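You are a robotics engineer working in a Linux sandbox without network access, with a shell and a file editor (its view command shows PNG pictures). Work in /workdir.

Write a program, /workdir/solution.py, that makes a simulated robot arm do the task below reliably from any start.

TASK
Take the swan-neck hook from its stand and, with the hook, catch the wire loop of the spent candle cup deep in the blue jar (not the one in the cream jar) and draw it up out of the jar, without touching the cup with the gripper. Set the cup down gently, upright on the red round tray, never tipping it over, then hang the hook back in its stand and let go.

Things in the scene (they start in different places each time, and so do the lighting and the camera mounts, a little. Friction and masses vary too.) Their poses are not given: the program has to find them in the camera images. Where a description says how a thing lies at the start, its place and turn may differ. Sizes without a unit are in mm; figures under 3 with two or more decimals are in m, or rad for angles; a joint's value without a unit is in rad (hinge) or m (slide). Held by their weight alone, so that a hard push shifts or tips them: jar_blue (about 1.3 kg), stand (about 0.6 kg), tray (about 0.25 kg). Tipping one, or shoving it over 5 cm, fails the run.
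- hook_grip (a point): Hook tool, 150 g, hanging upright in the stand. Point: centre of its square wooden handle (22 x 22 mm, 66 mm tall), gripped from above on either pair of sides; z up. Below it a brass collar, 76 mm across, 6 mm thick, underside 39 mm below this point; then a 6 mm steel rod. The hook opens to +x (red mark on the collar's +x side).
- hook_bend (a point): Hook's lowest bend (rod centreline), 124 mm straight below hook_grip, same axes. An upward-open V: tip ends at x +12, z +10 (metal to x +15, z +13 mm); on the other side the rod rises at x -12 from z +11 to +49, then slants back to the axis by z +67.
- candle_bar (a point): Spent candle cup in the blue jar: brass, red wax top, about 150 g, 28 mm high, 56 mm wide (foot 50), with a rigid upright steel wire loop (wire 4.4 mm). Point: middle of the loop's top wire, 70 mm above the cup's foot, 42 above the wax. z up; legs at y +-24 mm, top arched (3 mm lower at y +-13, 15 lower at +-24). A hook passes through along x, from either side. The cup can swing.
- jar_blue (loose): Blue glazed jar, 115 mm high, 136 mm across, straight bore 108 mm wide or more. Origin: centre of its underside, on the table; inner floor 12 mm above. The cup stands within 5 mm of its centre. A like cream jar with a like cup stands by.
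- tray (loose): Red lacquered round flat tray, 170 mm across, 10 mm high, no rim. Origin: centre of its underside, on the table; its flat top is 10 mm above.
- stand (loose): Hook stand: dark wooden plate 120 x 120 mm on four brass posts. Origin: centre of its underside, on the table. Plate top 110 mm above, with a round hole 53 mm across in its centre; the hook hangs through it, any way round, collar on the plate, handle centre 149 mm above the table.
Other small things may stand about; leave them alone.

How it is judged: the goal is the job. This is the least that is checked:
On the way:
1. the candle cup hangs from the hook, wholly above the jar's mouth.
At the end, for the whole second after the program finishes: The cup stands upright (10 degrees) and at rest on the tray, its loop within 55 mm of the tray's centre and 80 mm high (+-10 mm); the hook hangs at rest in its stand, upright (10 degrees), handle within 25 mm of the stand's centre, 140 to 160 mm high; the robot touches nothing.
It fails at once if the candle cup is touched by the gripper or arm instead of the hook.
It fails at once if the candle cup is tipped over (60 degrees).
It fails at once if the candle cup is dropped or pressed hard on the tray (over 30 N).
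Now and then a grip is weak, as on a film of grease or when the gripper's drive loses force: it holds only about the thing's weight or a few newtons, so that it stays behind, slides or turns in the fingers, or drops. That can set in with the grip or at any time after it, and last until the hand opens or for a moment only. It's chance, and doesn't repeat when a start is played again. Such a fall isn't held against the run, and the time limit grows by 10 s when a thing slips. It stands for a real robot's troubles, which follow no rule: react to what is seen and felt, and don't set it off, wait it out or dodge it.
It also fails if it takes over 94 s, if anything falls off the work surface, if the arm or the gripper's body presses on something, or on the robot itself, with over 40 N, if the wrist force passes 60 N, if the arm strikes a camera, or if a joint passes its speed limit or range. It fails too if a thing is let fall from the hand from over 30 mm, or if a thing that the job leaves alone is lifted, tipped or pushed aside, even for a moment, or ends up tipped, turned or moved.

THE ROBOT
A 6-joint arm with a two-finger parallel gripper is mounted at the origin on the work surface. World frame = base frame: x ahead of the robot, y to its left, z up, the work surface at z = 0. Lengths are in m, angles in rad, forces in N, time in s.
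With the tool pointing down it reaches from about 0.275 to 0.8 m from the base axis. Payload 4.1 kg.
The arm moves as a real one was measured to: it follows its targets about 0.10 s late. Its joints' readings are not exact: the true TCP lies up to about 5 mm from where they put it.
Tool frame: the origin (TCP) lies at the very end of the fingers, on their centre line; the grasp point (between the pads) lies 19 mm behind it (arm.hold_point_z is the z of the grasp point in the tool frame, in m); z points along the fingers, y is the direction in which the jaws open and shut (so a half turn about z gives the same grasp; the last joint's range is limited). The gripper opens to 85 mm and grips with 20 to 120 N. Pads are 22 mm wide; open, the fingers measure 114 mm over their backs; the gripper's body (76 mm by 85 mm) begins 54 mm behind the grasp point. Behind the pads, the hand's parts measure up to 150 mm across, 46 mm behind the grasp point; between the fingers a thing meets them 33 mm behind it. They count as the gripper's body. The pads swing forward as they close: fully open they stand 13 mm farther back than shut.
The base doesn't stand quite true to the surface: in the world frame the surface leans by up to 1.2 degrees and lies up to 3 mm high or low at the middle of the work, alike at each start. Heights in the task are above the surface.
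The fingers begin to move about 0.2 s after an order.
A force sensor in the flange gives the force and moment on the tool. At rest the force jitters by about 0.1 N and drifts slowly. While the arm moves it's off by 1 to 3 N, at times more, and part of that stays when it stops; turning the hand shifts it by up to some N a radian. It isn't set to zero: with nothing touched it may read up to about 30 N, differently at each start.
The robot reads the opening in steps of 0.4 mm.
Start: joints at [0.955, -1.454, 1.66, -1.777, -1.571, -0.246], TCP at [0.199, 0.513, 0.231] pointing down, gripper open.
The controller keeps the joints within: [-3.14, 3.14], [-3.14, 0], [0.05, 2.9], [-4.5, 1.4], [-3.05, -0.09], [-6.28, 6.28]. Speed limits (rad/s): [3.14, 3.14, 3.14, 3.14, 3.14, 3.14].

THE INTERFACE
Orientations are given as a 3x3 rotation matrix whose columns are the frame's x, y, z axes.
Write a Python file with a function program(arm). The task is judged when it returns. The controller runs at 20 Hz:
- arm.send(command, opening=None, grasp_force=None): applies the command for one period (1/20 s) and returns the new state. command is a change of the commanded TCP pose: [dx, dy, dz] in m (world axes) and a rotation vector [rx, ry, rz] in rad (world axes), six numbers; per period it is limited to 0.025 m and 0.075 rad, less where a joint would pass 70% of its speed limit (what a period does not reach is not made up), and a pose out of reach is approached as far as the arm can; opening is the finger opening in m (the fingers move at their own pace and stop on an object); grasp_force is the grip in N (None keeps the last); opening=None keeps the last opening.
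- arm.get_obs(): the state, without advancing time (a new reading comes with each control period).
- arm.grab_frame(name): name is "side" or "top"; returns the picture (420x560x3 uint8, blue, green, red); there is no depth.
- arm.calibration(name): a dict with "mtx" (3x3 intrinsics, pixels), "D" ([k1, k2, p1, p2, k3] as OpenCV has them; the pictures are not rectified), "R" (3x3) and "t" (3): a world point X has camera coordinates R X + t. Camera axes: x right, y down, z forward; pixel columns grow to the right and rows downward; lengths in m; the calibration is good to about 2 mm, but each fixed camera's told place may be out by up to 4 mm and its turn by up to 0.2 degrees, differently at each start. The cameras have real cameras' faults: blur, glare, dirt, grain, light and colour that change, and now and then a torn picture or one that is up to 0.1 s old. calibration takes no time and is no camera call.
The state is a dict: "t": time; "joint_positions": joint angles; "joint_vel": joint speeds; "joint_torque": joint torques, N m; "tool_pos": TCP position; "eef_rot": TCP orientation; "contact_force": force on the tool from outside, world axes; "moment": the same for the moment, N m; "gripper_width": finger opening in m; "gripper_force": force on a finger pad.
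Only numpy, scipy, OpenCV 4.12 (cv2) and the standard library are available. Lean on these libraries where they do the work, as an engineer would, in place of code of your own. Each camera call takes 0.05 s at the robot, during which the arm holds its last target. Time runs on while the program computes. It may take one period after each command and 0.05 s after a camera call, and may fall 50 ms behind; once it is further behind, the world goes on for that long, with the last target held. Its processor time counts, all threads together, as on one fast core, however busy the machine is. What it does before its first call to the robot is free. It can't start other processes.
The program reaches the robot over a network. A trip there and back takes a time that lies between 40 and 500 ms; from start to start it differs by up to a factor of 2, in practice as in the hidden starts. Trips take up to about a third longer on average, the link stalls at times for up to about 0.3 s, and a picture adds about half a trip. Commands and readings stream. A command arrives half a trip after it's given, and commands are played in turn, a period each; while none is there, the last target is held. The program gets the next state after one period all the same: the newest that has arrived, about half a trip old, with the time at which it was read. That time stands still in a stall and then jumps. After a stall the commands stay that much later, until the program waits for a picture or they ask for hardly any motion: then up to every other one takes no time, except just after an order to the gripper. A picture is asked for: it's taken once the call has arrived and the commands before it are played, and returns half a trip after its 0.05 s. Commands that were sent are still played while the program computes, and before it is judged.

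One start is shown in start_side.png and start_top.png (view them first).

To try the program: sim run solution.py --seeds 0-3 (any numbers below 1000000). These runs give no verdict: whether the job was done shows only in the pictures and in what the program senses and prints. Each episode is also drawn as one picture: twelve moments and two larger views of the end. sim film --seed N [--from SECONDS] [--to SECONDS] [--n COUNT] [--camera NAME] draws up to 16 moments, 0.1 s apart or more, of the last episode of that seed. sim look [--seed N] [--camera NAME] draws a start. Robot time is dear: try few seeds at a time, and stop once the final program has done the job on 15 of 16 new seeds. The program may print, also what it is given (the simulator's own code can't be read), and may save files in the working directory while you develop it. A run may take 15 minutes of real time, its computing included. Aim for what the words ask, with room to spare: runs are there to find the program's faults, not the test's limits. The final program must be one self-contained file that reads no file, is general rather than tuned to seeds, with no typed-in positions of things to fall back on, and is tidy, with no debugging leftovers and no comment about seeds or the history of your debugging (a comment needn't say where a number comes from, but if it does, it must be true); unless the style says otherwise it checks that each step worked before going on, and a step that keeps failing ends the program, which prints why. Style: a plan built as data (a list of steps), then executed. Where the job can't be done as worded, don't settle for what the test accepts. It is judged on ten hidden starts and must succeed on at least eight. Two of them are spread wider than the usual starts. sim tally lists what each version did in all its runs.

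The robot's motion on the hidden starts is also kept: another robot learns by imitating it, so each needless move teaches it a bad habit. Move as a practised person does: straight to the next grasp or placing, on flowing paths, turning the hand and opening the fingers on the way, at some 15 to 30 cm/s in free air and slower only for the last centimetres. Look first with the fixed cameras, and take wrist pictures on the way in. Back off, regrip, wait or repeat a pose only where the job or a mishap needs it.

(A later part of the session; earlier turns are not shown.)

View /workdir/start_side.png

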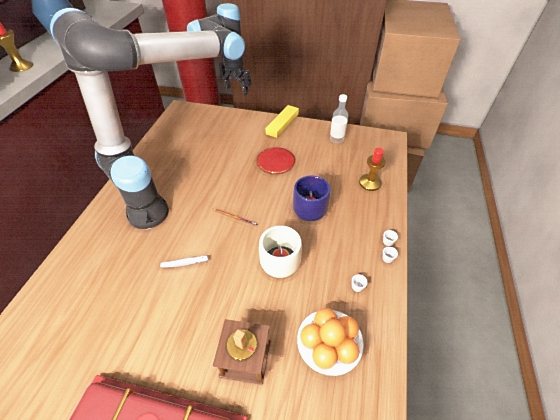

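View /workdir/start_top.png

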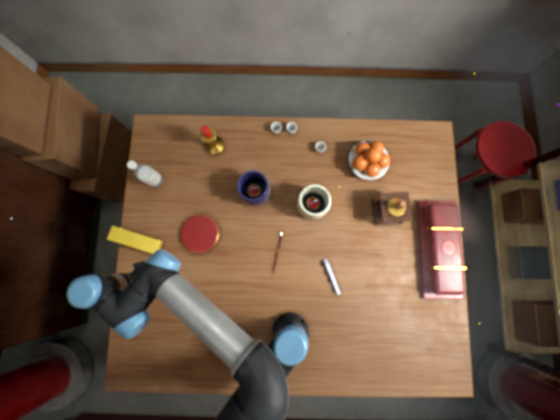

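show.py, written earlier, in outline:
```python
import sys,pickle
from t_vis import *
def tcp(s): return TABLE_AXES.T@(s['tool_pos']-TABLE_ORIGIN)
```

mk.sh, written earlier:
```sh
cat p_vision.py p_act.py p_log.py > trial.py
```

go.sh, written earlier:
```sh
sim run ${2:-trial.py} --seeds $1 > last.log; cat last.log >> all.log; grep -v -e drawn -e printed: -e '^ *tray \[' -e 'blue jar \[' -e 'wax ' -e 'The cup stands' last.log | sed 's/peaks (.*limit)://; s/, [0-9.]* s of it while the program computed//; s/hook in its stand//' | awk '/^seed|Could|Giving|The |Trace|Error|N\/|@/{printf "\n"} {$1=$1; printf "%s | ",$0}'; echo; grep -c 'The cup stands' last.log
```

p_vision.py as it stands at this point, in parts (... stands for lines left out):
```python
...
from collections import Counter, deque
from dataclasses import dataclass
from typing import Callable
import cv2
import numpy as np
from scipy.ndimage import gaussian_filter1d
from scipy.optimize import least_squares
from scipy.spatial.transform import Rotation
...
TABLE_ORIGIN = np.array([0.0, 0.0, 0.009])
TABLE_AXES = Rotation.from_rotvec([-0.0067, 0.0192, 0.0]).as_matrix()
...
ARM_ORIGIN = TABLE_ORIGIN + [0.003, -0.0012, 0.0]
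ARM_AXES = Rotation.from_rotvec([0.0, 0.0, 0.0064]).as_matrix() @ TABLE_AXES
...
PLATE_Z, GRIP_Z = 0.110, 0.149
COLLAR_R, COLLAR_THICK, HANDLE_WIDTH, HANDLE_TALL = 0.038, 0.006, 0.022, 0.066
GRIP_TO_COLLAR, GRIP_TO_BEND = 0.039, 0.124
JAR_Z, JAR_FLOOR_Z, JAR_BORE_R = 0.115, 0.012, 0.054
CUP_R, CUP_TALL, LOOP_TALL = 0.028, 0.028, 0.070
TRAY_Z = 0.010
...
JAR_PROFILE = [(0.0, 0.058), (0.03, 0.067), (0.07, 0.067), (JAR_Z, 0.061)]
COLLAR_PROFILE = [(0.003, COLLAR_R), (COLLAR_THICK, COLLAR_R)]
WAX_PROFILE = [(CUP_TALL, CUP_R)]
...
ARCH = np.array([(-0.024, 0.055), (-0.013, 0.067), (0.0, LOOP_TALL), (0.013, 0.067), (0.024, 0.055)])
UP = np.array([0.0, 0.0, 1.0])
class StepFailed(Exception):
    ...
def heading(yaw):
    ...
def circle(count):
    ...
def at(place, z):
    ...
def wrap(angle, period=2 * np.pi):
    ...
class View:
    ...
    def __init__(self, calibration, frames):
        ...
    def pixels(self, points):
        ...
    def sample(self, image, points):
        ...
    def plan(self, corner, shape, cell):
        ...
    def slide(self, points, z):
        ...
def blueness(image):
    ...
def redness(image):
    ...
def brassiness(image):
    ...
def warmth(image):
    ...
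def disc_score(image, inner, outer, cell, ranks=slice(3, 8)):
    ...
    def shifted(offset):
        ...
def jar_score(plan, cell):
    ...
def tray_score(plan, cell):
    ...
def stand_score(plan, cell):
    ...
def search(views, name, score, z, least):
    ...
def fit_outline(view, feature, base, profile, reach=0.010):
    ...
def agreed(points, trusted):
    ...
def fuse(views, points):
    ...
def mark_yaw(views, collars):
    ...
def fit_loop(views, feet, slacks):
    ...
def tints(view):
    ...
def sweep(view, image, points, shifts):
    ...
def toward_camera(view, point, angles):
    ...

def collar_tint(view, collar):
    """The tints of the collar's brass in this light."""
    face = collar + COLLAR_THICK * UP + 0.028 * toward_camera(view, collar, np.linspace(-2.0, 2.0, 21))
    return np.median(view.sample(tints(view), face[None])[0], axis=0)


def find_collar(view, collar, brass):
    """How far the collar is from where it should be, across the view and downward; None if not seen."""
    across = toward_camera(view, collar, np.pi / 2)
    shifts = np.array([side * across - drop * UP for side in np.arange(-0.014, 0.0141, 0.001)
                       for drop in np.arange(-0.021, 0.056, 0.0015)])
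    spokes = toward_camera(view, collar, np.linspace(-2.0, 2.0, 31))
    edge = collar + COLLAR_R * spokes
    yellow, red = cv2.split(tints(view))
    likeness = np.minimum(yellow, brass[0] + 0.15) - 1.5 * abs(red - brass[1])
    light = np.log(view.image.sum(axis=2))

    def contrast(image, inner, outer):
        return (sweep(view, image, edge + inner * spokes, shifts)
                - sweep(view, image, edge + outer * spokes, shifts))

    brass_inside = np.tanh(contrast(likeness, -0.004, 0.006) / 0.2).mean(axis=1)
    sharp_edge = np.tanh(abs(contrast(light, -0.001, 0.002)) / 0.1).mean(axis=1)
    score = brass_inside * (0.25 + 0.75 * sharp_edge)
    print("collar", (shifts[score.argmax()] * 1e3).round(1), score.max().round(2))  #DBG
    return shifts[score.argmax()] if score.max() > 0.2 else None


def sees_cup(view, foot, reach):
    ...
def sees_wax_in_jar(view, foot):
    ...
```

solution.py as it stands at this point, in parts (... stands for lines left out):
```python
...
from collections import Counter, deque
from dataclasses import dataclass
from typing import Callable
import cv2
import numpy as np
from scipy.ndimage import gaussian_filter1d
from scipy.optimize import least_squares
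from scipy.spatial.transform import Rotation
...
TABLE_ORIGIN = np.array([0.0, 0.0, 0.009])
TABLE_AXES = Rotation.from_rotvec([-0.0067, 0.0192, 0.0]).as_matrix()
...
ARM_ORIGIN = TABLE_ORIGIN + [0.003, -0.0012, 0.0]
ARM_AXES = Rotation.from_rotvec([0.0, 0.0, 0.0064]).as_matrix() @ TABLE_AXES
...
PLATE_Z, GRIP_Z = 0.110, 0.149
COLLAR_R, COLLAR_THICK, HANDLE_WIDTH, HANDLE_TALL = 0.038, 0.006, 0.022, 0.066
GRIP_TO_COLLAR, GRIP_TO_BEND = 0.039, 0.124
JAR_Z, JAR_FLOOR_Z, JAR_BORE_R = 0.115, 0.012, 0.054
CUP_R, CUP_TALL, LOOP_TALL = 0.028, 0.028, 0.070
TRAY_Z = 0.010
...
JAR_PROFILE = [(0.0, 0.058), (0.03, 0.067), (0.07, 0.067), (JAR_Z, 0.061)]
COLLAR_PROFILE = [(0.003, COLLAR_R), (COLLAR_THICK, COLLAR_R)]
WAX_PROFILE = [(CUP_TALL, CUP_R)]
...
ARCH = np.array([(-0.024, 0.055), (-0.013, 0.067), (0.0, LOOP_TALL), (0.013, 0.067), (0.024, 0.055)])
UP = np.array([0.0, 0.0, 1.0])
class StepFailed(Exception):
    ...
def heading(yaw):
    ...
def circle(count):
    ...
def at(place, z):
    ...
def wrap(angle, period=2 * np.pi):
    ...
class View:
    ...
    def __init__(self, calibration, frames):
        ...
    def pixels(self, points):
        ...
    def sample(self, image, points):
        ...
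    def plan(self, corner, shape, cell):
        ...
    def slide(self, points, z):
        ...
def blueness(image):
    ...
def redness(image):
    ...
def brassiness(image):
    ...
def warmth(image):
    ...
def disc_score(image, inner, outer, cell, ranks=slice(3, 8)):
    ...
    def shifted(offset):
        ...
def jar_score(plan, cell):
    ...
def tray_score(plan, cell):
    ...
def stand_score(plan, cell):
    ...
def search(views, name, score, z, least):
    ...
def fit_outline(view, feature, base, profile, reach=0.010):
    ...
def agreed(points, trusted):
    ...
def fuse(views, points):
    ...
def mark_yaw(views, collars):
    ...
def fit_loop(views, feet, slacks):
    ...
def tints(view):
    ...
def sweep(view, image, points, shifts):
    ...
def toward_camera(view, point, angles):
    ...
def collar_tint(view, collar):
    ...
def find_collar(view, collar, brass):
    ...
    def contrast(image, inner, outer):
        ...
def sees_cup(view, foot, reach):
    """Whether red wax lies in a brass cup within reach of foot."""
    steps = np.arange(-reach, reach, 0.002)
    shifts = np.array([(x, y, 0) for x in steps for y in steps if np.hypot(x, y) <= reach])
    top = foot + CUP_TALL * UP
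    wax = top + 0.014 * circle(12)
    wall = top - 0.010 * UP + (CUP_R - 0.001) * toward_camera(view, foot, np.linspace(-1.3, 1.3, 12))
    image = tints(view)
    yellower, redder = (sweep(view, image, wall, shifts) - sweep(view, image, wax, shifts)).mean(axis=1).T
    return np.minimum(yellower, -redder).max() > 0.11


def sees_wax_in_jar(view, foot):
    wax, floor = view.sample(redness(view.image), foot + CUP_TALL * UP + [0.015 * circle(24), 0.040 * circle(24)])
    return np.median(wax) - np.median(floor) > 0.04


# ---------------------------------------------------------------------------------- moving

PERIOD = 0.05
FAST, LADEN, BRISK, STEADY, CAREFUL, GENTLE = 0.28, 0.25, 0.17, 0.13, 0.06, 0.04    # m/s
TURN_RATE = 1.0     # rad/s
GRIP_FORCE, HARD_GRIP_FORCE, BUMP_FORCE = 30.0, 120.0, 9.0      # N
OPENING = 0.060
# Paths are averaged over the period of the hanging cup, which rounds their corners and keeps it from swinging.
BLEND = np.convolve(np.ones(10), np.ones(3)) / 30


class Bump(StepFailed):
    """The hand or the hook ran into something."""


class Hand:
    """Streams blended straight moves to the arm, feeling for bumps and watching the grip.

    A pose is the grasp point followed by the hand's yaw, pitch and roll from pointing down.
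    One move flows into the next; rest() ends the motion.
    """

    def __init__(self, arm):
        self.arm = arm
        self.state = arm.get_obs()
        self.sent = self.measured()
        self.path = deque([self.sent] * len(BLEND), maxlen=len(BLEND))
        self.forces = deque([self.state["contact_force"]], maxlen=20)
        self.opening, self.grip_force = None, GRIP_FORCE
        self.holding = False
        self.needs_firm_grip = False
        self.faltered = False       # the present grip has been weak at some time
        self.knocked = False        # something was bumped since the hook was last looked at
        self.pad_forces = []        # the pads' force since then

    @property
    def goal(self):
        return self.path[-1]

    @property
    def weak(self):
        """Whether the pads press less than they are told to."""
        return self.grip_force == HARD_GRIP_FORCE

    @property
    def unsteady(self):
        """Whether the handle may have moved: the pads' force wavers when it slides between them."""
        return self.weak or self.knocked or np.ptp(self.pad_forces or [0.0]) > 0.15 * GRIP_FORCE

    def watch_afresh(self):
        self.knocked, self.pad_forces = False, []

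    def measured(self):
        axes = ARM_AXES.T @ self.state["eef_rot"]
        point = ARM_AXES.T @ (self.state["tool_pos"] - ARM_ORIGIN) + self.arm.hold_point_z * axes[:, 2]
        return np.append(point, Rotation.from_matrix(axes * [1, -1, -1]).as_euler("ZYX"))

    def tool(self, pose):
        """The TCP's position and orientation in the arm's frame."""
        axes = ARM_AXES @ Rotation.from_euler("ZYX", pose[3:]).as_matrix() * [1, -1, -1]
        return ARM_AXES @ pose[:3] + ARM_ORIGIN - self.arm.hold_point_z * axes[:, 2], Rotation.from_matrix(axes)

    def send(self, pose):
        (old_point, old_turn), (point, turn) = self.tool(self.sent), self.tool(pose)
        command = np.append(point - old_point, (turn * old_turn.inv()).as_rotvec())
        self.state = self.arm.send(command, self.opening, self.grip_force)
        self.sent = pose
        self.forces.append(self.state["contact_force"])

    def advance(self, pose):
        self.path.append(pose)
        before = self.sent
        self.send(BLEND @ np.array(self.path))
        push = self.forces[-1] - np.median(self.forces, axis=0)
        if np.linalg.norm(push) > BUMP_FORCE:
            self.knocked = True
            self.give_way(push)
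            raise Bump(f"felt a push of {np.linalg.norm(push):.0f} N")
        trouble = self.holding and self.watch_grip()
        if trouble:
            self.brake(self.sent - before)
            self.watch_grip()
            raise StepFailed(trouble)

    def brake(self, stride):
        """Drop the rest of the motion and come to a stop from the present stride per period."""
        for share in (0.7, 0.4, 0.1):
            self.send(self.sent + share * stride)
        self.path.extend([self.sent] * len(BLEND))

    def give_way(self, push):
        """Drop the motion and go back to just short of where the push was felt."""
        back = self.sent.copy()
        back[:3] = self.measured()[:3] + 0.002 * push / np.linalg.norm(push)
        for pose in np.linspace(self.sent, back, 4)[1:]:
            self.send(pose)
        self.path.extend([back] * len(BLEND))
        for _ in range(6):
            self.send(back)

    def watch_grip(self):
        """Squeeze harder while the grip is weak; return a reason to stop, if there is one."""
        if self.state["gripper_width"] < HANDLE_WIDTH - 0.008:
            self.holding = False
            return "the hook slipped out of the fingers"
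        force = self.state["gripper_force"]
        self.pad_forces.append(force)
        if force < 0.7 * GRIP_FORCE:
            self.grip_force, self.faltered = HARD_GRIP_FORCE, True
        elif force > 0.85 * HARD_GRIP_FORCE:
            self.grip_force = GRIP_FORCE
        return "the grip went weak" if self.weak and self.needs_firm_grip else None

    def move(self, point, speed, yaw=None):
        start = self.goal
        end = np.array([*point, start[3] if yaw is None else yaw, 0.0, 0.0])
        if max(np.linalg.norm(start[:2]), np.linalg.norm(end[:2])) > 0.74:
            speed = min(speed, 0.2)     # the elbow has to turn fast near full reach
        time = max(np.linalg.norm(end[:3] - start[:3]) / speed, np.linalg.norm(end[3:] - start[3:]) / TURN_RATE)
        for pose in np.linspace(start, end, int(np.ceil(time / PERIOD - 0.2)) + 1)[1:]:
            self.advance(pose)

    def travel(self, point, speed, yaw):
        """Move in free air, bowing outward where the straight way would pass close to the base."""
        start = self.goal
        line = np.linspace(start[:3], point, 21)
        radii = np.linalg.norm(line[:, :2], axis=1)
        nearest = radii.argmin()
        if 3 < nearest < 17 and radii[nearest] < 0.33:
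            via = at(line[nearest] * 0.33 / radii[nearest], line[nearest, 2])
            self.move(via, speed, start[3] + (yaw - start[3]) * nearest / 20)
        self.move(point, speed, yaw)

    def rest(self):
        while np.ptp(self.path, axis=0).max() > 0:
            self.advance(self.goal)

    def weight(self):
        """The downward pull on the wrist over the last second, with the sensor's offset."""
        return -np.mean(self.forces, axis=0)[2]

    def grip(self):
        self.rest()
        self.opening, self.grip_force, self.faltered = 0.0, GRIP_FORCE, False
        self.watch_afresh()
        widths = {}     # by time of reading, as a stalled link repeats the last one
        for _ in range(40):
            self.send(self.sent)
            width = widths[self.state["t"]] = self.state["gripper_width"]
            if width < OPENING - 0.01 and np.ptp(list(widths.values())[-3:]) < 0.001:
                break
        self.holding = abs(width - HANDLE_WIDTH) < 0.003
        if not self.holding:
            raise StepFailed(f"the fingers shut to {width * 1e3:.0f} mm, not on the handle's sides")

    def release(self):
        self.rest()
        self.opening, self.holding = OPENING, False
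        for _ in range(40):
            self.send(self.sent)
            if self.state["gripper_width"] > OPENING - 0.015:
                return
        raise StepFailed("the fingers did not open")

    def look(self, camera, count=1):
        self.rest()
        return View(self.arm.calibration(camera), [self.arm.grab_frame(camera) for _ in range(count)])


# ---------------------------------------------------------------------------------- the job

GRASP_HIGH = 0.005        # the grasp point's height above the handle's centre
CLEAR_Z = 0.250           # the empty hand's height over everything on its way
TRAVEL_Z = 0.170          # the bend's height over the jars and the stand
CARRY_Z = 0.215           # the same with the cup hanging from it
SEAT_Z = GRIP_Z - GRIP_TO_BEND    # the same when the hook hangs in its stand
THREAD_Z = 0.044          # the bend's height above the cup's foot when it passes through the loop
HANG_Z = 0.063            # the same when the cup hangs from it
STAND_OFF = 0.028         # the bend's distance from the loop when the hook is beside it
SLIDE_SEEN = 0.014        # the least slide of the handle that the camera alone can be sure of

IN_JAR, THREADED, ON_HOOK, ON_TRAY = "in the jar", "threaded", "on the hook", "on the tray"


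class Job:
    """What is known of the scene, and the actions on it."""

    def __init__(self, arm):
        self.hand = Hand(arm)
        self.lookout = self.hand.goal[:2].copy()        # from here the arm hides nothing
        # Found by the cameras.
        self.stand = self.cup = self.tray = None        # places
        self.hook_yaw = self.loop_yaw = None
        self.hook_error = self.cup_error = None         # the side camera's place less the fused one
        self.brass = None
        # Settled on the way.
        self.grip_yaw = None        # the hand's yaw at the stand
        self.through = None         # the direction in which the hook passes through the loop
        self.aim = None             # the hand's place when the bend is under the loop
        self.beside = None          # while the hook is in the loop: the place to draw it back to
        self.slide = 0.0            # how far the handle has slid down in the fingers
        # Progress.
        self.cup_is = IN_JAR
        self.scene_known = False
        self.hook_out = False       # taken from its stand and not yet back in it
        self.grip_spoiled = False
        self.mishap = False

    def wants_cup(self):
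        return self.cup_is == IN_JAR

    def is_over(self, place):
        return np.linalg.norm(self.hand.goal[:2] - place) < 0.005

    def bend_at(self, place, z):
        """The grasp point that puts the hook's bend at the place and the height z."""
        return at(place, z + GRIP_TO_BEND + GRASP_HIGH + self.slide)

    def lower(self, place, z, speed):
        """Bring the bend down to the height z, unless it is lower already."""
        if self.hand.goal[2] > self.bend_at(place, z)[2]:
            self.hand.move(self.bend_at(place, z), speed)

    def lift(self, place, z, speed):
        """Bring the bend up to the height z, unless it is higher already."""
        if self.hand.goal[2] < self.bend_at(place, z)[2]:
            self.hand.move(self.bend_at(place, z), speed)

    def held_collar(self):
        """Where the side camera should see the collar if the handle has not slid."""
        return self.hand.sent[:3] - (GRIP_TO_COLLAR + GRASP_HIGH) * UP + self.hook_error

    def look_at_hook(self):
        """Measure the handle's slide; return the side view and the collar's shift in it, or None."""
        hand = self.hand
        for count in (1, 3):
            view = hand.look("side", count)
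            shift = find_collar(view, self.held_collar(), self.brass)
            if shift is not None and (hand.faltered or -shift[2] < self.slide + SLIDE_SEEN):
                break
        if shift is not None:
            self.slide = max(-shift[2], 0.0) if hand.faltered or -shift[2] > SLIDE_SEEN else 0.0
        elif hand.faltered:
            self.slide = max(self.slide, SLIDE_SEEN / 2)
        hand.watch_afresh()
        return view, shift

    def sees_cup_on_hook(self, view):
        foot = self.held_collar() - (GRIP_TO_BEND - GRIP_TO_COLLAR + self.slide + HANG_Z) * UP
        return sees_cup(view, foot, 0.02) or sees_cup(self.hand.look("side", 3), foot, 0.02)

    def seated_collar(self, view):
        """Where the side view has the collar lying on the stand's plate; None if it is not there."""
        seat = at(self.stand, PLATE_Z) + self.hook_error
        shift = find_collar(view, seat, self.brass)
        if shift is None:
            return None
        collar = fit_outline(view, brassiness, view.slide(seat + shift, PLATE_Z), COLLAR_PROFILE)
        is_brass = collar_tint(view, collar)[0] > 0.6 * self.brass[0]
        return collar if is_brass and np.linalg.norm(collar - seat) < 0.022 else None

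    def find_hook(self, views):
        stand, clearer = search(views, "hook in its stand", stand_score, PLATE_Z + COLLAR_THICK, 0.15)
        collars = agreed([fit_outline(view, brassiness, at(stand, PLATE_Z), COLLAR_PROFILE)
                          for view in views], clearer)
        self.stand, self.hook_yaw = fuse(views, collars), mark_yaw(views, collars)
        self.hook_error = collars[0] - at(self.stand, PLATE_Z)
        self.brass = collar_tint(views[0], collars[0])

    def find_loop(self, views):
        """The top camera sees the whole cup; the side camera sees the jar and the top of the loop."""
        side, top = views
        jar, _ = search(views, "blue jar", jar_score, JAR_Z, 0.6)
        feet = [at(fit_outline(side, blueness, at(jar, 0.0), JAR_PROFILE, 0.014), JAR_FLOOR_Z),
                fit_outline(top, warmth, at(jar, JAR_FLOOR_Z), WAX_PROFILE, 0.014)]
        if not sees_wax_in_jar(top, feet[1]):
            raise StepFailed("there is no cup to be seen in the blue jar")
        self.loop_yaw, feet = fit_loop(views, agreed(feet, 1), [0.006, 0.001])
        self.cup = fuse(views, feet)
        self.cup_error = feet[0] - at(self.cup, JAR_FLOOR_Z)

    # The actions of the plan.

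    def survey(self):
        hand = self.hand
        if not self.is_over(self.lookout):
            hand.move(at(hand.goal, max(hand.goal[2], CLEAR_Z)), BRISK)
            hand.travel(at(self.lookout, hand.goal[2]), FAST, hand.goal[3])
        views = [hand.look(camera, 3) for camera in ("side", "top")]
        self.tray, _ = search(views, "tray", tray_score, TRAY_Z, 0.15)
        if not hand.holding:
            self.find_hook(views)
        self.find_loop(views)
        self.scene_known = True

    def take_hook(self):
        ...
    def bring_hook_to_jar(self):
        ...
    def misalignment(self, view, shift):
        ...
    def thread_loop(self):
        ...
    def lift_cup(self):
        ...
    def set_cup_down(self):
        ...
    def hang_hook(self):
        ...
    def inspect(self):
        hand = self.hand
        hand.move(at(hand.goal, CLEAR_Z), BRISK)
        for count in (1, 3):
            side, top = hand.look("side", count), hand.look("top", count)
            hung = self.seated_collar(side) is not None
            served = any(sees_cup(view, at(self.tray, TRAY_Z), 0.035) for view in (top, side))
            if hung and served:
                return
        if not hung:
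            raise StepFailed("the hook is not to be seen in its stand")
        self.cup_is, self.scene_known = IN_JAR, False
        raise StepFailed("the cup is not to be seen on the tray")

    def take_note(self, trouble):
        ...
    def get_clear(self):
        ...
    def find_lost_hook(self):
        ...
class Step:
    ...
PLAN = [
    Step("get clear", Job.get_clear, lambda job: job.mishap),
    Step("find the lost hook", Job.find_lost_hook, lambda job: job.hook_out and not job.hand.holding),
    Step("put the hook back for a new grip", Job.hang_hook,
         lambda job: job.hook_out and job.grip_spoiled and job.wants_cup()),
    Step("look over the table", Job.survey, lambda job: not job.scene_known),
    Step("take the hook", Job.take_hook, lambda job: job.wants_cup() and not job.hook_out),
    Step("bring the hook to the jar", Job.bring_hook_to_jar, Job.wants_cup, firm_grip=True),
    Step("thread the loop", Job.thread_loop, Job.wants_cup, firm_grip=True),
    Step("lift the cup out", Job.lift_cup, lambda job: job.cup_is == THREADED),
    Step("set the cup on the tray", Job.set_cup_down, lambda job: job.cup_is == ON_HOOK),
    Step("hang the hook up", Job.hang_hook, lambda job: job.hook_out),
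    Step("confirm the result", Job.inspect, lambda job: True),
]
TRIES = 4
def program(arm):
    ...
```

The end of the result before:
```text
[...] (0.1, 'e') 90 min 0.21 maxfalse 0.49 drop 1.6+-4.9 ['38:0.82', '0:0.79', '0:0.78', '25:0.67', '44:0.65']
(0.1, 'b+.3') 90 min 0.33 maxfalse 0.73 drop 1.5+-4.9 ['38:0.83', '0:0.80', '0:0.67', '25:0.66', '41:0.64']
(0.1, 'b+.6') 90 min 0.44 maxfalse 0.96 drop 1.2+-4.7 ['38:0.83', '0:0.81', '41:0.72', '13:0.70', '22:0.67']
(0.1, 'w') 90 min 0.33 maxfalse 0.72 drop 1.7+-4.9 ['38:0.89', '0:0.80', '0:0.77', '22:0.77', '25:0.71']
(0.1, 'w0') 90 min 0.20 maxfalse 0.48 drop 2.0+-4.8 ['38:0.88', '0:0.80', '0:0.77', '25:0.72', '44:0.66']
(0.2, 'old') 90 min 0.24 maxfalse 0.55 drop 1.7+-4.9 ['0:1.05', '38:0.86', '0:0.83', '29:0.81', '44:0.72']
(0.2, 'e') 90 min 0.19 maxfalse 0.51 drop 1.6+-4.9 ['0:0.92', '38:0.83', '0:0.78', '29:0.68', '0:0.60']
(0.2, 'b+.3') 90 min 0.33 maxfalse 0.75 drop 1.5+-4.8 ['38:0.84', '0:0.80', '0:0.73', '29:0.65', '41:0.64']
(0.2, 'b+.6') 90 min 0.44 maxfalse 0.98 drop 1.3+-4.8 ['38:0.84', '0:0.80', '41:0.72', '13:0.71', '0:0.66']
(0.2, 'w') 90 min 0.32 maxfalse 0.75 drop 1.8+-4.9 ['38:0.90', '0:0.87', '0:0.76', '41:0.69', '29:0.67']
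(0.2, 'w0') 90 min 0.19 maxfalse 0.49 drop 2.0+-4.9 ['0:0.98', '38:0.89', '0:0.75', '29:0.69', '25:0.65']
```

```bash
cd /workdir; python3 - <<'E'
def rep(s,a,b):
    assert s.count(a)==1,(s.count(a),a); return s.replace(a,b)
s=open('p_vision.py').read()
s=rep(s,"def find_collar(view, collar, brass):","def find_collar(view, collar, brass, deepest=0.056):")
s=rep(s,"np.arange(-0.021, 0.056, 0.0015)","np.arange(-0.021, deepest, 0.0015)")
s=rep(s,"1.5 * abs(red - brass[1])","1.5 * np.maximum(abs(red - brass[1]) - 0.1, 0)")
s=rep(s,"brass_inside * (0.25 + 0.75 * sharp_edge)","(brass_inside + 0.3) * sharp_edge")
s=rep(s,"score.max() > 0.2 ","score.max() > 0.27 ")
open('p_vision.py','w').write(s)
s=open('p_act.py').read()
s=rep(s,'''        for count in (1, 3):
            view = hand.look("side", count)
            shift = find_collar(view, self.held_collar(), self.brass)
''','''        # A long slide would have been felt in the pads.
        deepest = 0.056 if hand.unsteady or hand.faltered else self.slide + 0.02
        for count in (1, 3):
            view = hand.look("side", count)
            shift = find_collar(view, self.held_collar(), self.brass, deepest)
''')
s=rep(s,", deepest=0.056","") if False else s
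s=rep(s,"deepest = 0.056 if","deepest = LONGEST_SLIDE if")
s=rep(s,"find_collar(view, seat, self.brass)","find_collar(view, seat, self.brass, 0.03)")
s=rep(s,"\nIN_JAR, THR","LONGEST_SLIDE = 0.056     # by then the handle has left the pads\n\nIN_JAR, THR")
s=rep(s,'''    def find_loop(self, views):
        """The top camera sees the whole cup; the side camera sees the jar and the top of the loop."""
''','''    def find_loop(self, views):
        """Locate the cup in the blue jar; return whether there is one.

        The top camera sees the whole cup; the side camera sees the jar and the top of the loop.
        """
''')
s=rep(s,'''            raise StepFailed("there is no cup to be seen in the blue jar")
''','''            return False
''')
s=rep(s,"\n    # The actions of the plan.","        return True\n\n    # The actions of the plan.")
s=rep(s,'''        self.find_loop(views)
''','''        if not self.find_loop(views):
            if not hand.holding or self.aim is None:
                raise StepFailed("there is no cup to be seen in the blue jar")
            self.cup_is = ON_HOOK       # the hook has been in the jar, and the cup has left it
''')
open('p_act.py','w').write(s)
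s=open('p_vision.py').read()
open('p_vision.py','w').write(rep(s,", deepest=0.056",", deepest"))
E
sh mk.sh; sh go.sh 3014
(cat trial.py; cat <<'E'
_o=Job.sees_cup_on_hook
Job.sees_cup_on_hook=lambda self,v: False
E
) > fault.py; sh go.sh 3 fault.py; (echo "MODE=2"; cat trial.py p_fault.py) > fault.py; sh go.sh 1 fault.py
```

```text

seed 3014: ran (27.08 s) | {'wrist_N': 3.13, 'joint_speed': 0.27} | [ 0.43 -0.42] [0.18, 0.4] next 0.19 | scene [ 0.431 -0.418] [0.547 0.196] [ -2. -15.] [-2. 0.] [-3. 1.] | collar [-0. -0. 6.] 0.52 | miss [-1. 6.] | collar [1. 0.1 3. ] 0.47 | cup [-2. 6. 0.] 0.12 | lighter by 0.53 | collar [ 1.5 1.3 12. ] 0.85 | cup [5. 5. 0.] 0.25 | runs/045.pkl | 
1.31:0N/85 6.66:30N/22 24.02:1N/22 | 
look over@0.0 scene@1.3 take the @1.3 bring the@6.8 thread th@10.7 lift the @12.2 set the c@14.3 hang the @18.6 confirm t@24.2 | 1 run | 
1

seed 3: ran (29.4 s) | {'wrist_N': 3.63, 'joint_speed': 0.27} | [ 0.426 -0.348] [0.47, 0.52] next 0.15 | scene [ 0.428 -0.348] [ 0.568 -0.151] [-6. -3.] [0. 2.] [-0. -3.] | collar [-1. -0.2 1.5] 0.95 | miss [-1. 7.] | collar [-1. -0.2 -1.5] 1.02 | 
Could not lift the cup out: the cup did not come up with the hook. | lighter by 1.31 | collar [-0.8 -0.6 -0. ] 1.08 | cup [3. 1. 0.] 0.22 | runs/046.pkl | 
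1.32:0N/85 6.42:29N/22 26.39:4N/22 26.44:0N/29 | 
look over@0.0 scene@1.3 take the @1.3 bring the@6.5 thread th@9.2 lift the @10.7 get clear@12.7 look over@12.7 set the c@17.2 hang the @21.7 confirm t@26.6 | 1 run | 
1

seed 1: ran (27.8 s) | {'wrist_N': 3.53, 'joint_speed': 0.24} | [0.37 0.44] [0.19, 0.28] next 0.1 | scene [0.367 0.45 ] [ 0.708 -0.084] [50. 9.] [ 3. -7.] [ 1. -7.] | 
Could not bring the hook to the jar: the hook slipped out of the fingers. | collar [-0. -0. 4.5] 0.67 | collar [-2. -0. 10.5] 0.84 | miss [-0. 8.] | collar [-3. 0.1 9. ] 0.72 | cup [-4. 2. 0.] 0.34 | lighter by 1.19 | collar [-0. -0. 4.5] 0.68 | cup [-3. 3. 0.] 0.24 | runs/047.pkl | 
1.12:0N/85 3.62:30N/22 4.03:0N/26 7.91:29N/22 24.94:0N/27 | 
look over@0.0 scene@1.1 take the @1.1 bring the@3.7 get clear@4.6 find the @5.0 take the @6.0 bring the@8.0 thread th@11.9 lift the @13.4 set the c@15.4 hang the @20.0 confirm t@25.1 | 1 run | 
1
```

```bash
cd /workdir; cat > q.py <<'E'
from show import *
def sc_(view,foot,reach):
    steps=np.arange(-reach,reach,.002); shifts=np.array([(x,y,0) for x in steps for y in steps if np.hypot(x,y)<=reach])
    top=foot+CUP_TALL*UP; wax=top+.014*circle(12); wall=top-.01*UP+(CUP_R-.001)*toward_camera(view,foot,np.linspace(-1.3,1.3,12)); im=tints(view)
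    y,r=(sweep(view,im,wall,shifts)-sweep(view,im,wax,shifts)).mean(1).T
    return [np.minimum(y,-r).max(),np.minimum(y+.05,-r*.6).max(),np.minimum(y*1.5,(y-r)/2).max(),np.minimum(y+.1,-r).max()]
P={k:[] for k in('hang+','hang-','tray+','tray-')}
for r in list(range(11,38))+[45,47]:
    cal,log=pickle.load(open('runs/%03d.pkl'%r,'rb')); sc=[e[2] for e in log if e[0]=='note' and e[1]=='scene'][0]; err=sc['col'][0]-at(sc['st'],PLATE_Z)
    A=[e for e in log if e[0]=='frame']; S=[e for e in A[6:] if e[1]=='side' and np.linalg.norm(tcp(e[3])[:2]-sc['cup'])<.012 and tcp(e[3])[2]>.3]
    foot=tcp(S[0][3])+(.0187-.129-.063)*UP+err
    P['hang+'].append(sc_(View(cal['side'],[S[0][2]]),foot,.02)); P['hang-'].append(sc_(View(cal['side'],[A[0][2]]),foot,.02))
    P['tray+'].append(sc_(View(cal['top'],[A[-1][2]]),at(sc['tr'],.01),.035)); P['tray-'].append(np.maximum(sc_(View(cal['top'],[A[4][2]]),at(sc['tr'],.01),.035),sc_(View(cal['side'],[A[0][2]]),at(sc['tr'],.01),.035)))
for k,v in P.items(): v=np.sort(v,0).round(2); print(k,(v[:3] if '+' in k else v[-3:]).T.tolist())
E
python3 q.py
```

```text
hang+ [[0.11999999731779099, 0.20000000298023224, 0.20000000298023224], [0.1599999964237213, 0.17000000178813934, 0.20000000298023224], [0.18000000715255737, 0.28999999165534973, 0.30000001192092896], [0.2199999988079071, 0.25999999046325684, 0.30000001192092896]]
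hang- [[0.10000000149011612, 0.10000000149011612, 0.11999999731779099], [0.09000000357627869, 0.10000000149011612, 0.11999999731779099], [0.12999999523162842, 0.12999999523162842, 0.1599999964237213], [0.1599999964237213, 0.1599999964237213, 0.1899999976158142]]
tray+ [[0.14000000059604645, 0.15000000596046448, 0.1599999964237213], [0.09000000357627869, 0.09000000357627869, 0.10000000149011612], [0.1599999964237213, 0.20999999344348907, 0.2199999988079071], [0.14000000059604645, 0.15000000596046448, 0.1599999964237213]]
tray- [[0.03999999910593033, 0.03999999910593033, 0.09000000357627869], [0.05999999865889549, 0.07000000029802322, 0.07000000029802322], [0.05000000074505806, 0.07000000029802322, 0.10000000149011612], [0.10999999940395355, 0.11999999731779099, 0.11999999731779099]]
```

```bash
cd /workdir; sed -i 's|return np.minimum(yellower, -redder).max() > 0.11|return np.minimum(1.5 * yellower, (yellower - redder) / 2).max() > 0.145|' p_vision.py; sh mk.sh; grep -n -i -e DBG -e seed -e 'open(' -e 'note(' solution.py; python3 -m pyflakes solution.py 2>&1 | head -3; sed -n '/^class Hand/,/the job$/p' solution.py
for s in 4000-4007 4008-4015; do sim run solution.py --seeds $s; done > f3.log; sed 's/peaks (.*limit)://' f3.log | grep -v -e printed -e drawn | paste -sd' ' | sed 's/seed /\nseed /g; s/  */ /g'; sim tally | tail -1
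python3 - <<'E'
import cv2,glob,numpy as np
fs=[sorted(glob.glob('pics/film_*_%d.png'%s))[-1] for s in range(4000,4016)]
big=[cv2.resize(cv2.imread(f)[675:][100:430,760:1080],None,fx=1.5,fy=1.5,interpolation=cv2.INTER_CUBIC) for f in fs]
cv2.imwrite('pics/q.png',np.vstack([np.hstack(big[i:i+4]) for i in range(0,16,4)]))
E
```

View /workdir/pics/q.png

```text
734:    def take_note(self, trouble):
804:            job.take_note(trouble)
class Hand:
    """Streams blended straight moves to the arm, feeling for bumps and watching the grip.

    A pose is the grasp point followed by the hand's yaw, pitch and roll from pointing down.
    One move flows into the next; rest() ends the motion.
    """

    def __init__(self, arm):
        self.arm = arm
        self.state = arm.get_obs()
        self.sent = self.measured()
        self.path = deque([self.sent] * len(BLEND), maxlen=len(BLEND))
        self.forces = deque([self.state["contact_force"]], maxlen=20)
        self.opening, self.grip_force = None, GRIP_FORCE
        self.holding = False
        self.needs_firm_grip = False
        self.faltered = False       # the present grip has been weak at some time
        self.knocked = False        # something was bumped since the hook was last looked at
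        self.pad_forces = []        # the pads' force since then

    @property
    def goal(self):
        return self.path[-1]

    @property
    def weak(self):
        """Whether the pads press less than they are told to."""
        return self.grip_force == HARD_GRIP_FORCE

    @property
    def unsteady(self):
        """Whether the handle may have moved: the pads' force wavers when it slides between them."""
        return self.weak or self.knocked or np.ptp(self.pad_forces or [0.0]) > 0.15 * GRIP_FORCE

    def watch_afresh(self):
        self.knocked, self.pad_forces = False, []

    def measured(self):
        axes = ARM_AXES.T @ self.state["eef_rot"]
        point = ARM_AXES.T @ (self.state["tool_pos"] - ARM_ORIGIN) + self.arm.hold_point_z * axes[:, 2]
        return np.append(point, Rotation.from_matrix(axes * [1, -1, -1]).as_euler("ZYX"))

    def tool(self, pose):
        """The TCP's position and orientation in the arm's frame."""
        axes = ARM_AXES @ Rotation.from_euler("ZYX", pose[3:]).as_matrix() * [1, -1, -1]
        return ARM_AXES @ pose[:3] + ARM_ORIGIN - self.arm.hold_point_z * axes[:, 2], Rotation.from_matrix(axes)

    def send(self, pose):
        (old_point, old_turn), (point, turn) = self.tool(self.sent), self.tool(pose)
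        command = np.append(point - old_point, (turn * old_turn.inv()).as_rotvec())
        self.state = self.arm.send(command, self.opening, self.grip_force)
        self.sent = pose
        self.forces.append(self.state["contact_force"])

    def advance(self, pose):
        self.path.append(pose)
        before = self.sent
        self.send(BLEND @ np.array(self.path))
        push = self.forces[-1] - np.median(self.forces, axis=0)
        if np.linalg.norm(push) > BUMP_FORCE:
            self.knocked = True
            self.give_way(push)
            raise Bump(f"felt a push of {np.linalg.norm(push):.0f} N")
        trouble = self.holding and self.watch_grip()
        if trouble:
            self.brake(self.sent - before)
            self.watch_grip()
            raise StepFailed(trouble)

    def brake(self, stride):
        """Drop the rest of the motion and come to a stop from the present stride per period."""
        for share in (0.7, 0.4, 0.1):
            self.send(self.sent + share * stride)
        self.path.extend([self.sent] * len(BLEND))

    def give_way(self, push):
        """Drop the motion and go back to just short of where the push was felt."""
        back = self.sent.copy()
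        back[:3] = self.measured()[:3] + 0.002 * push / np.linalg.norm(push)
        for pose in np.linspace(self.sent, back, 4)[1:]:
            self.send(pose)
        self.path.extend([back] * len(BLEND))
        for _ in range(6):
            self.send(back)

    def watch_grip(self):
        """Squeeze harder while the grip is weak; return a reason to stop, if there is one."""
        if self.state["gripper_width"] < HANDLE_WIDTH - 0.008:
            self.holding = False
            return "the hook slipped out of the fingers"
        force = self.state["gripper_force"]
        self.pad_forces.append(force)
        if force < 0.7 * GRIP_FORCE:
            self.grip_force, self.faltered = HARD_GRIP_FORCE, True
        elif force > 0.85 * HARD_GRIP_FORCE:
            self.grip_force = GRIP_FORCE
        return "the grip went weak" if self.weak and self.needs_firm_grip else None

    def move(self, point, speed, yaw=None):
        start = self.goal
        end = np.array([*point, start[3] if yaw is None else yaw, 0.0, 0.0])
        if max(np.linalg.norm(start[:2]), np.linalg.norm(end[:2])) > 0.74:
            speed = min(speed, 0.2)     # the elbow has to turn fast near full reach
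        time = max(np.linalg.norm(end[:3] - start[:3]) / speed, np.linalg.norm(end[3:] - start[3:]) / TURN_RATE)
        for pose in np.linspace(start, end, int(np.ceil(time / PERIOD - 0.2)) + 1)[1:]:
            self.advance(pose)

    def travel(self, point, speed, yaw):
        """Move in free air, bowing outward where the straight way would pass close to the base."""
        start = self.goal
        line = np.linspace(start[:3], point, 21)
        radii = np.linalg.norm(line[:, :2], axis=1)
        nearest = radii.argmin()
        if 3 < nearest < 17 and radii[nearest] < 0.33:
            via = at(line[nearest] * 0.33 / radii[nearest], line[nearest, 2])
            self.move(via, speed, start[3] + (yaw - start[3]) * nearest / 20)
        self.move(point, speed, yaw)

    def rest(self):
        while np.ptp(self.path, axis=0).max() > 0:
            self.advance(self.goal)

    def weight(self):
        """The downward pull on the wrist over the last second, with the sensor's offset."""
        return -np.mean(self.forces, axis=0)[2]

    def grip(self):
        self.rest()
        self.opening, self.grip_force, self.faltered = 0.0, GRIP_FORCE, False
        self.watch_afresh()
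        widths = {}     # by time of reading, as a stalled link repeats the last one
        for _ in range(40):
            self.send(self.sent)
            width = widths[self.state["t"]] = self.state["gripper_width"]
            if width < OPENING - 0.01 and np.ptp(list(widths.values())[-3:]) < 0.001:
                break
        self.holding = abs(width - HANDLE_WIDTH) < 0.003
        if not self.holding:
            raise StepFailed(f"the fingers shut to {width * 1e3:.0f} mm, not on the handle's sides")

    def release(self):
        self.rest()
        self.opening, self.holding = OPENING, False
        for _ in range(40):
            self.send(self.sent)
            if self.state["gripper_width"] > OPENING - 0.015:
                return
        raise StepFailed("the fingers did not open")

    def look(self, camera, count=1):
        self.rest()
        return View(self.arm.calibration(camera), [self.arm.grab_frame(camera) for _ in range(count)])


# ---------------------------------------------------------------------------------- the job

seed 4000: ran (25.26 s, 0.17 s of it while the program computed) {'wrist_N': 3.96, 'joint_speed': 0.24} The cup stands on the tray and the hook hangs in its stand. 
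seed 4001: ran (23.73 s, 0.17 s of it while the program computed) {'wrist_N': 3.96, 'joint_speed': 0.22} The cup stands on the tray and the hook hangs in its stand. 
seed 4002: ran (23.3 s, 0.17 s of it while the program computed) {'wrist_N': 3.85, 'joint_speed': 0.17} The cup stands on the tray and the hook hangs in its stand. 
seed 4003: ran (24.03 s, 0.17 s of it while the program computed) {'wrist_N': 3.38, 'joint_speed': 0.25} The cup stands on the tray and the hook hangs in its stand. 
seed 4004: ran (25.1 s, 0.2 s of it while the program computed) {'wrist_N': 3.6, 'joint_speed': 0.23} The cup stands on the tray and the hook hangs in its stand. 
seed 4005: ran (26.28 s, 0.2 s of it while the program computed) {'wrist_N': 3.31, 'joint_speed': 0.27} The cup stands on the tray and the hook hangs in its stand. 
seed 4006: ran (25.37 s, 0.19 s of it while the program computed) {'wrist_N': 3.65, 'joint_speed': 0.35} The cup stands on the tray and the hook hangs in its stand. 
seed 4007: ran (23.47 s, 0.17 s of it while the program computed) {'wrist_N': 3.37, 'joint_speed': 0.3} The cup stands on the tray and the hook hangs in its stand. 8 run 
seed 4008: ran (24.6 s, 0.2 s of it while the program computed) {'wrist_N': 2.91, 'joint_speed': 0.29} The cup stands on the tray and the hook hangs in its stand. 
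seed 4009: ran (22.77 s, 0.17 s of it while the program computed) {'wrist_N': 3.64, 'joint_speed': 0.19} The cup stands on the tray and the hook hangs in its stand. 
seed 4010: ran (25.81 s, 0.18 s of it while the program computed) {'wrist_N': 3.3, 'joint_speed': 0.18} Could not bring the hook to the jar: the grip went weak. The cup stands on the tray and the hook hangs in its stand. 
seed 4011: ran (24.56 s, 0.19 s of it while the program computed) {'wrist_N': 4.93, 'joint_speed': 0.25} The cup stands on the tray and the hook hangs in its stand. 
seed 4012: ran (25.29 s, 0.17 s of it while the program computed) {'wrist_N': 2.93, 'joint_speed': 0.21} Could not bring the hook to the jar: the grip went weak. The cup stands on the tray and the hook hangs in its stand. 
seed 4013: ran (24.47 s, 0.16 s of it while the program computed) {'wrist_N': 3.84, 'joint_speed': 0.45} The cup stands on the tray and the hook hangs in its stand. 
seed 4014: ran (23.47 s, 0.17 s of it while the program computed) {'wrist_N': 3.23, 'joint_speed': 0.25} The cup stands on the tray and the hook hangs in its stand. 
seed 4015: ran (25.69 s, 0.17 s of it while the program computed) {'wrist_N': 3.74, 'joint_speed': 0.25} The cup stands on the tray and the hook hangs in its stand. 8 run
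version 25, solution.py as it stands: 16 runs, on seeds 4000-4015; peak wrist force 5 N, highest fall 1 mm, largest shift of a thing to be left alone 0 mm
```

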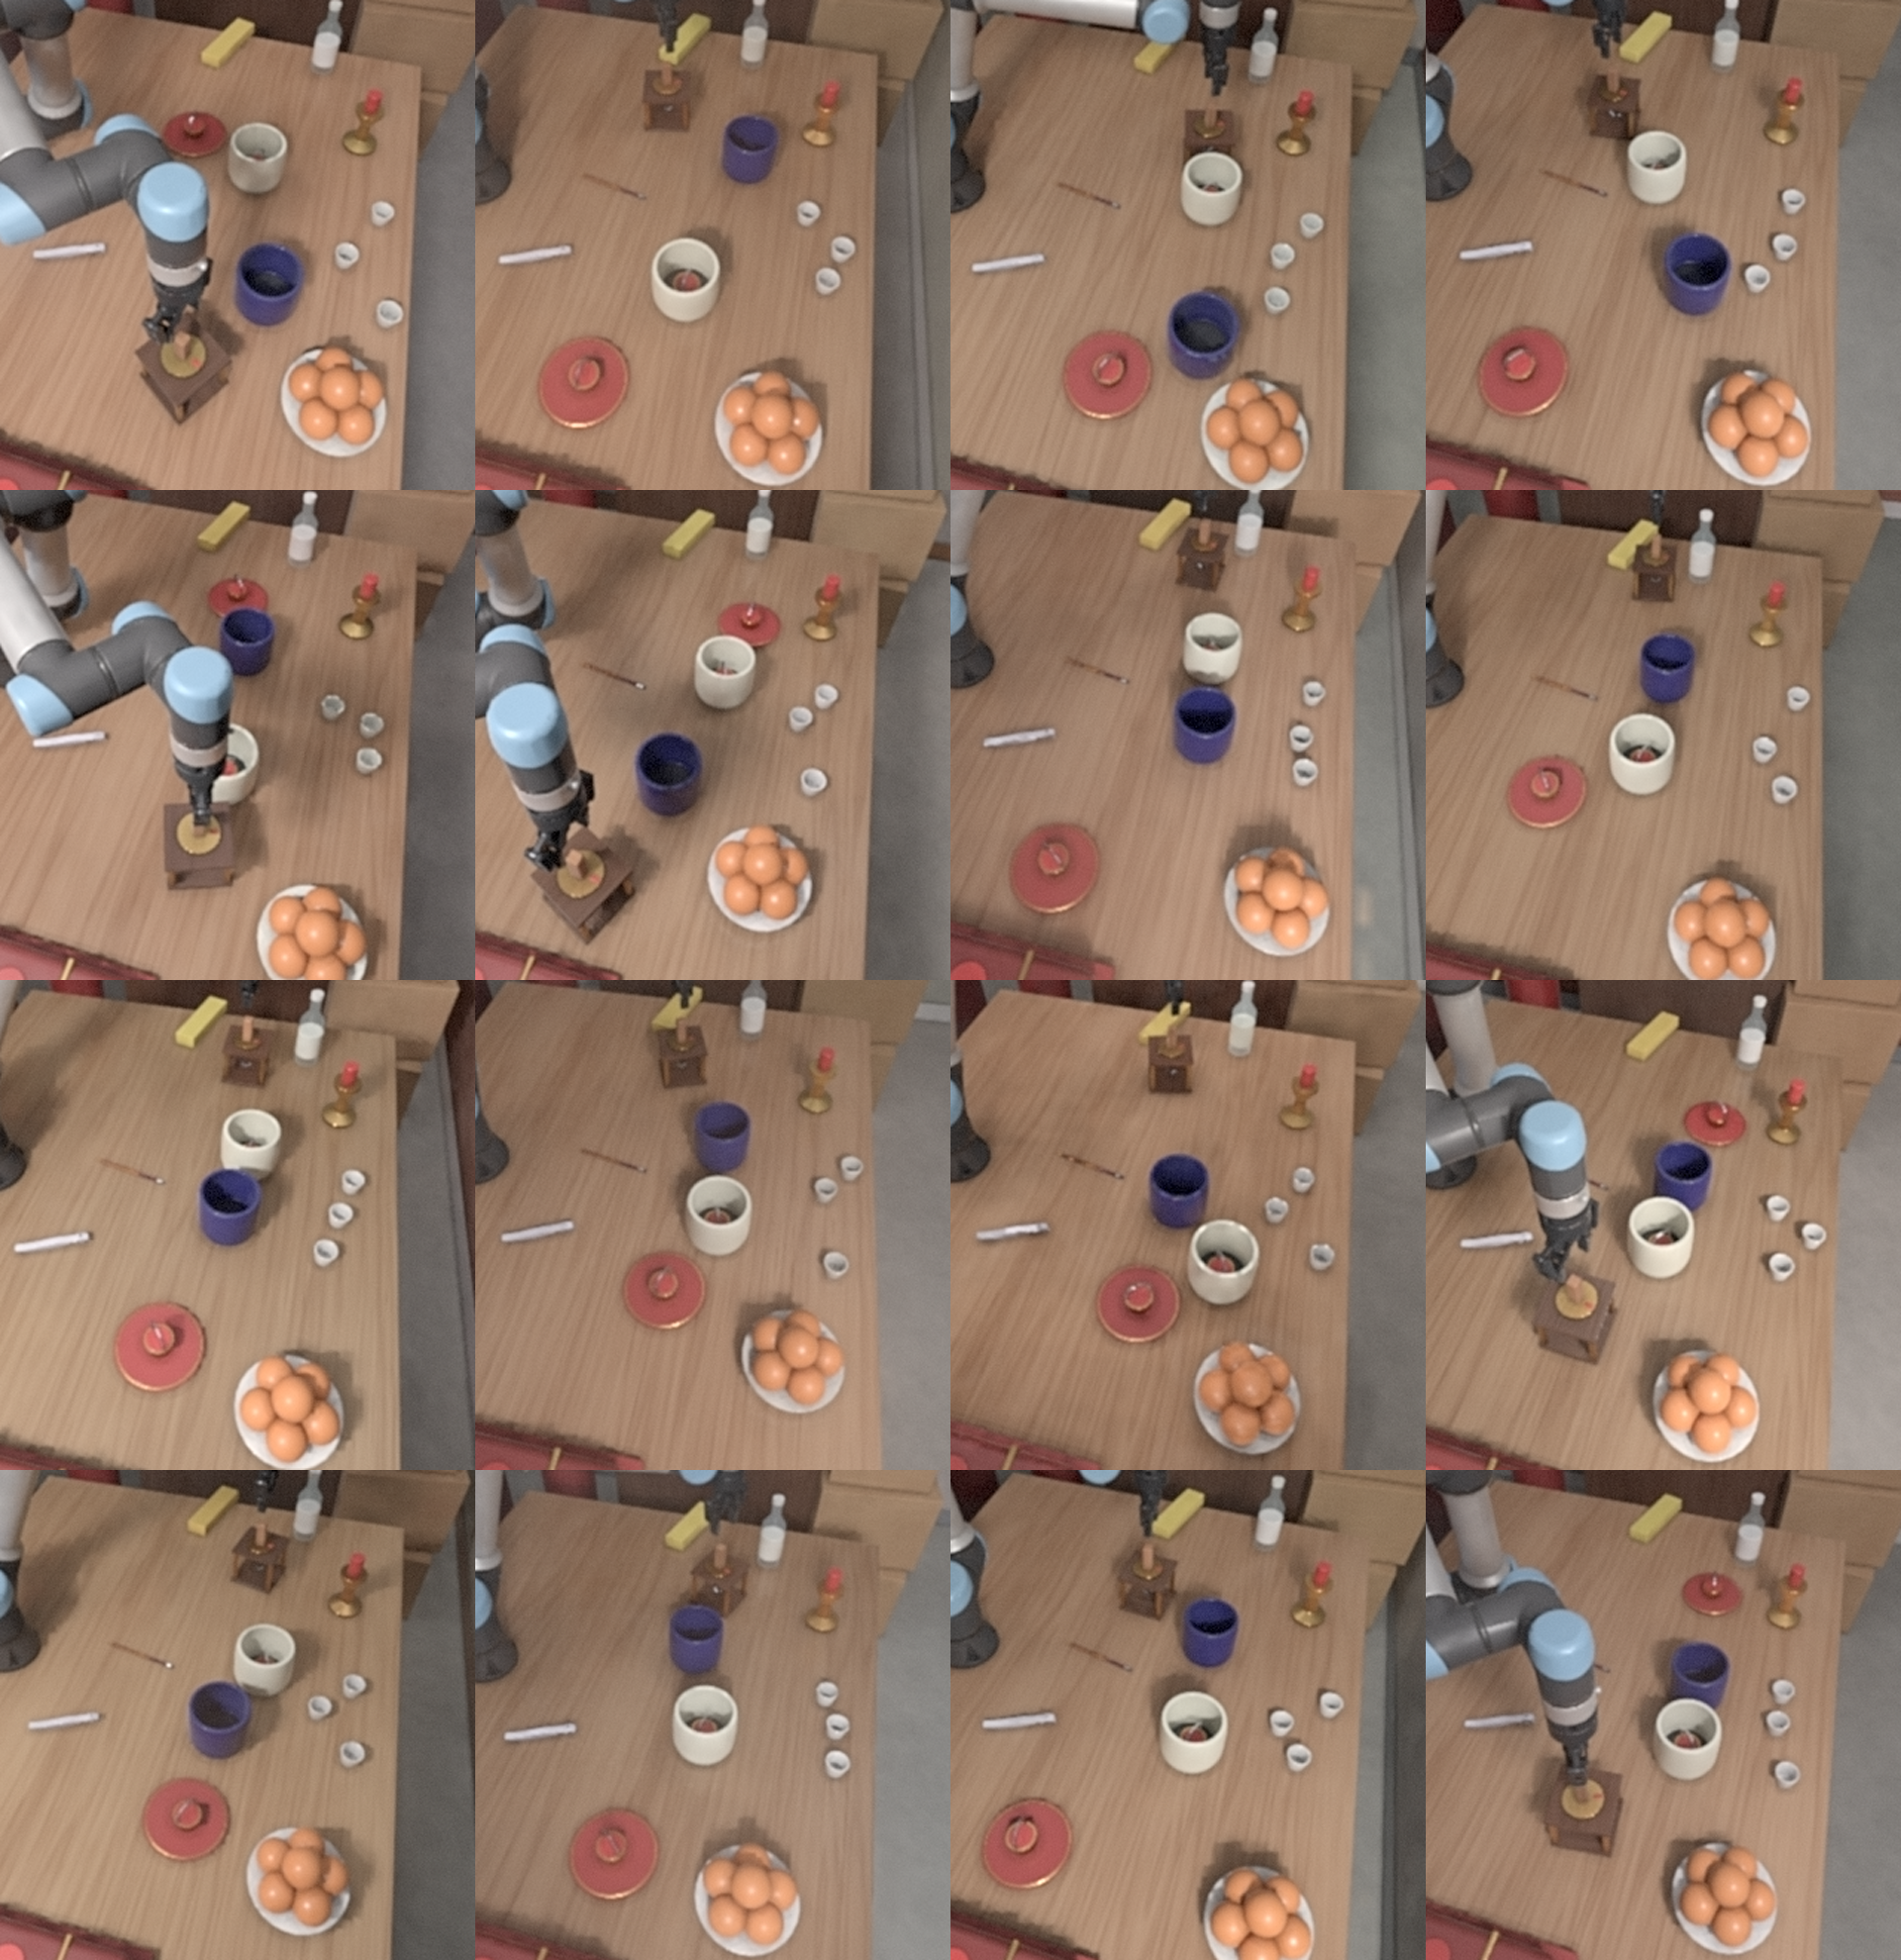

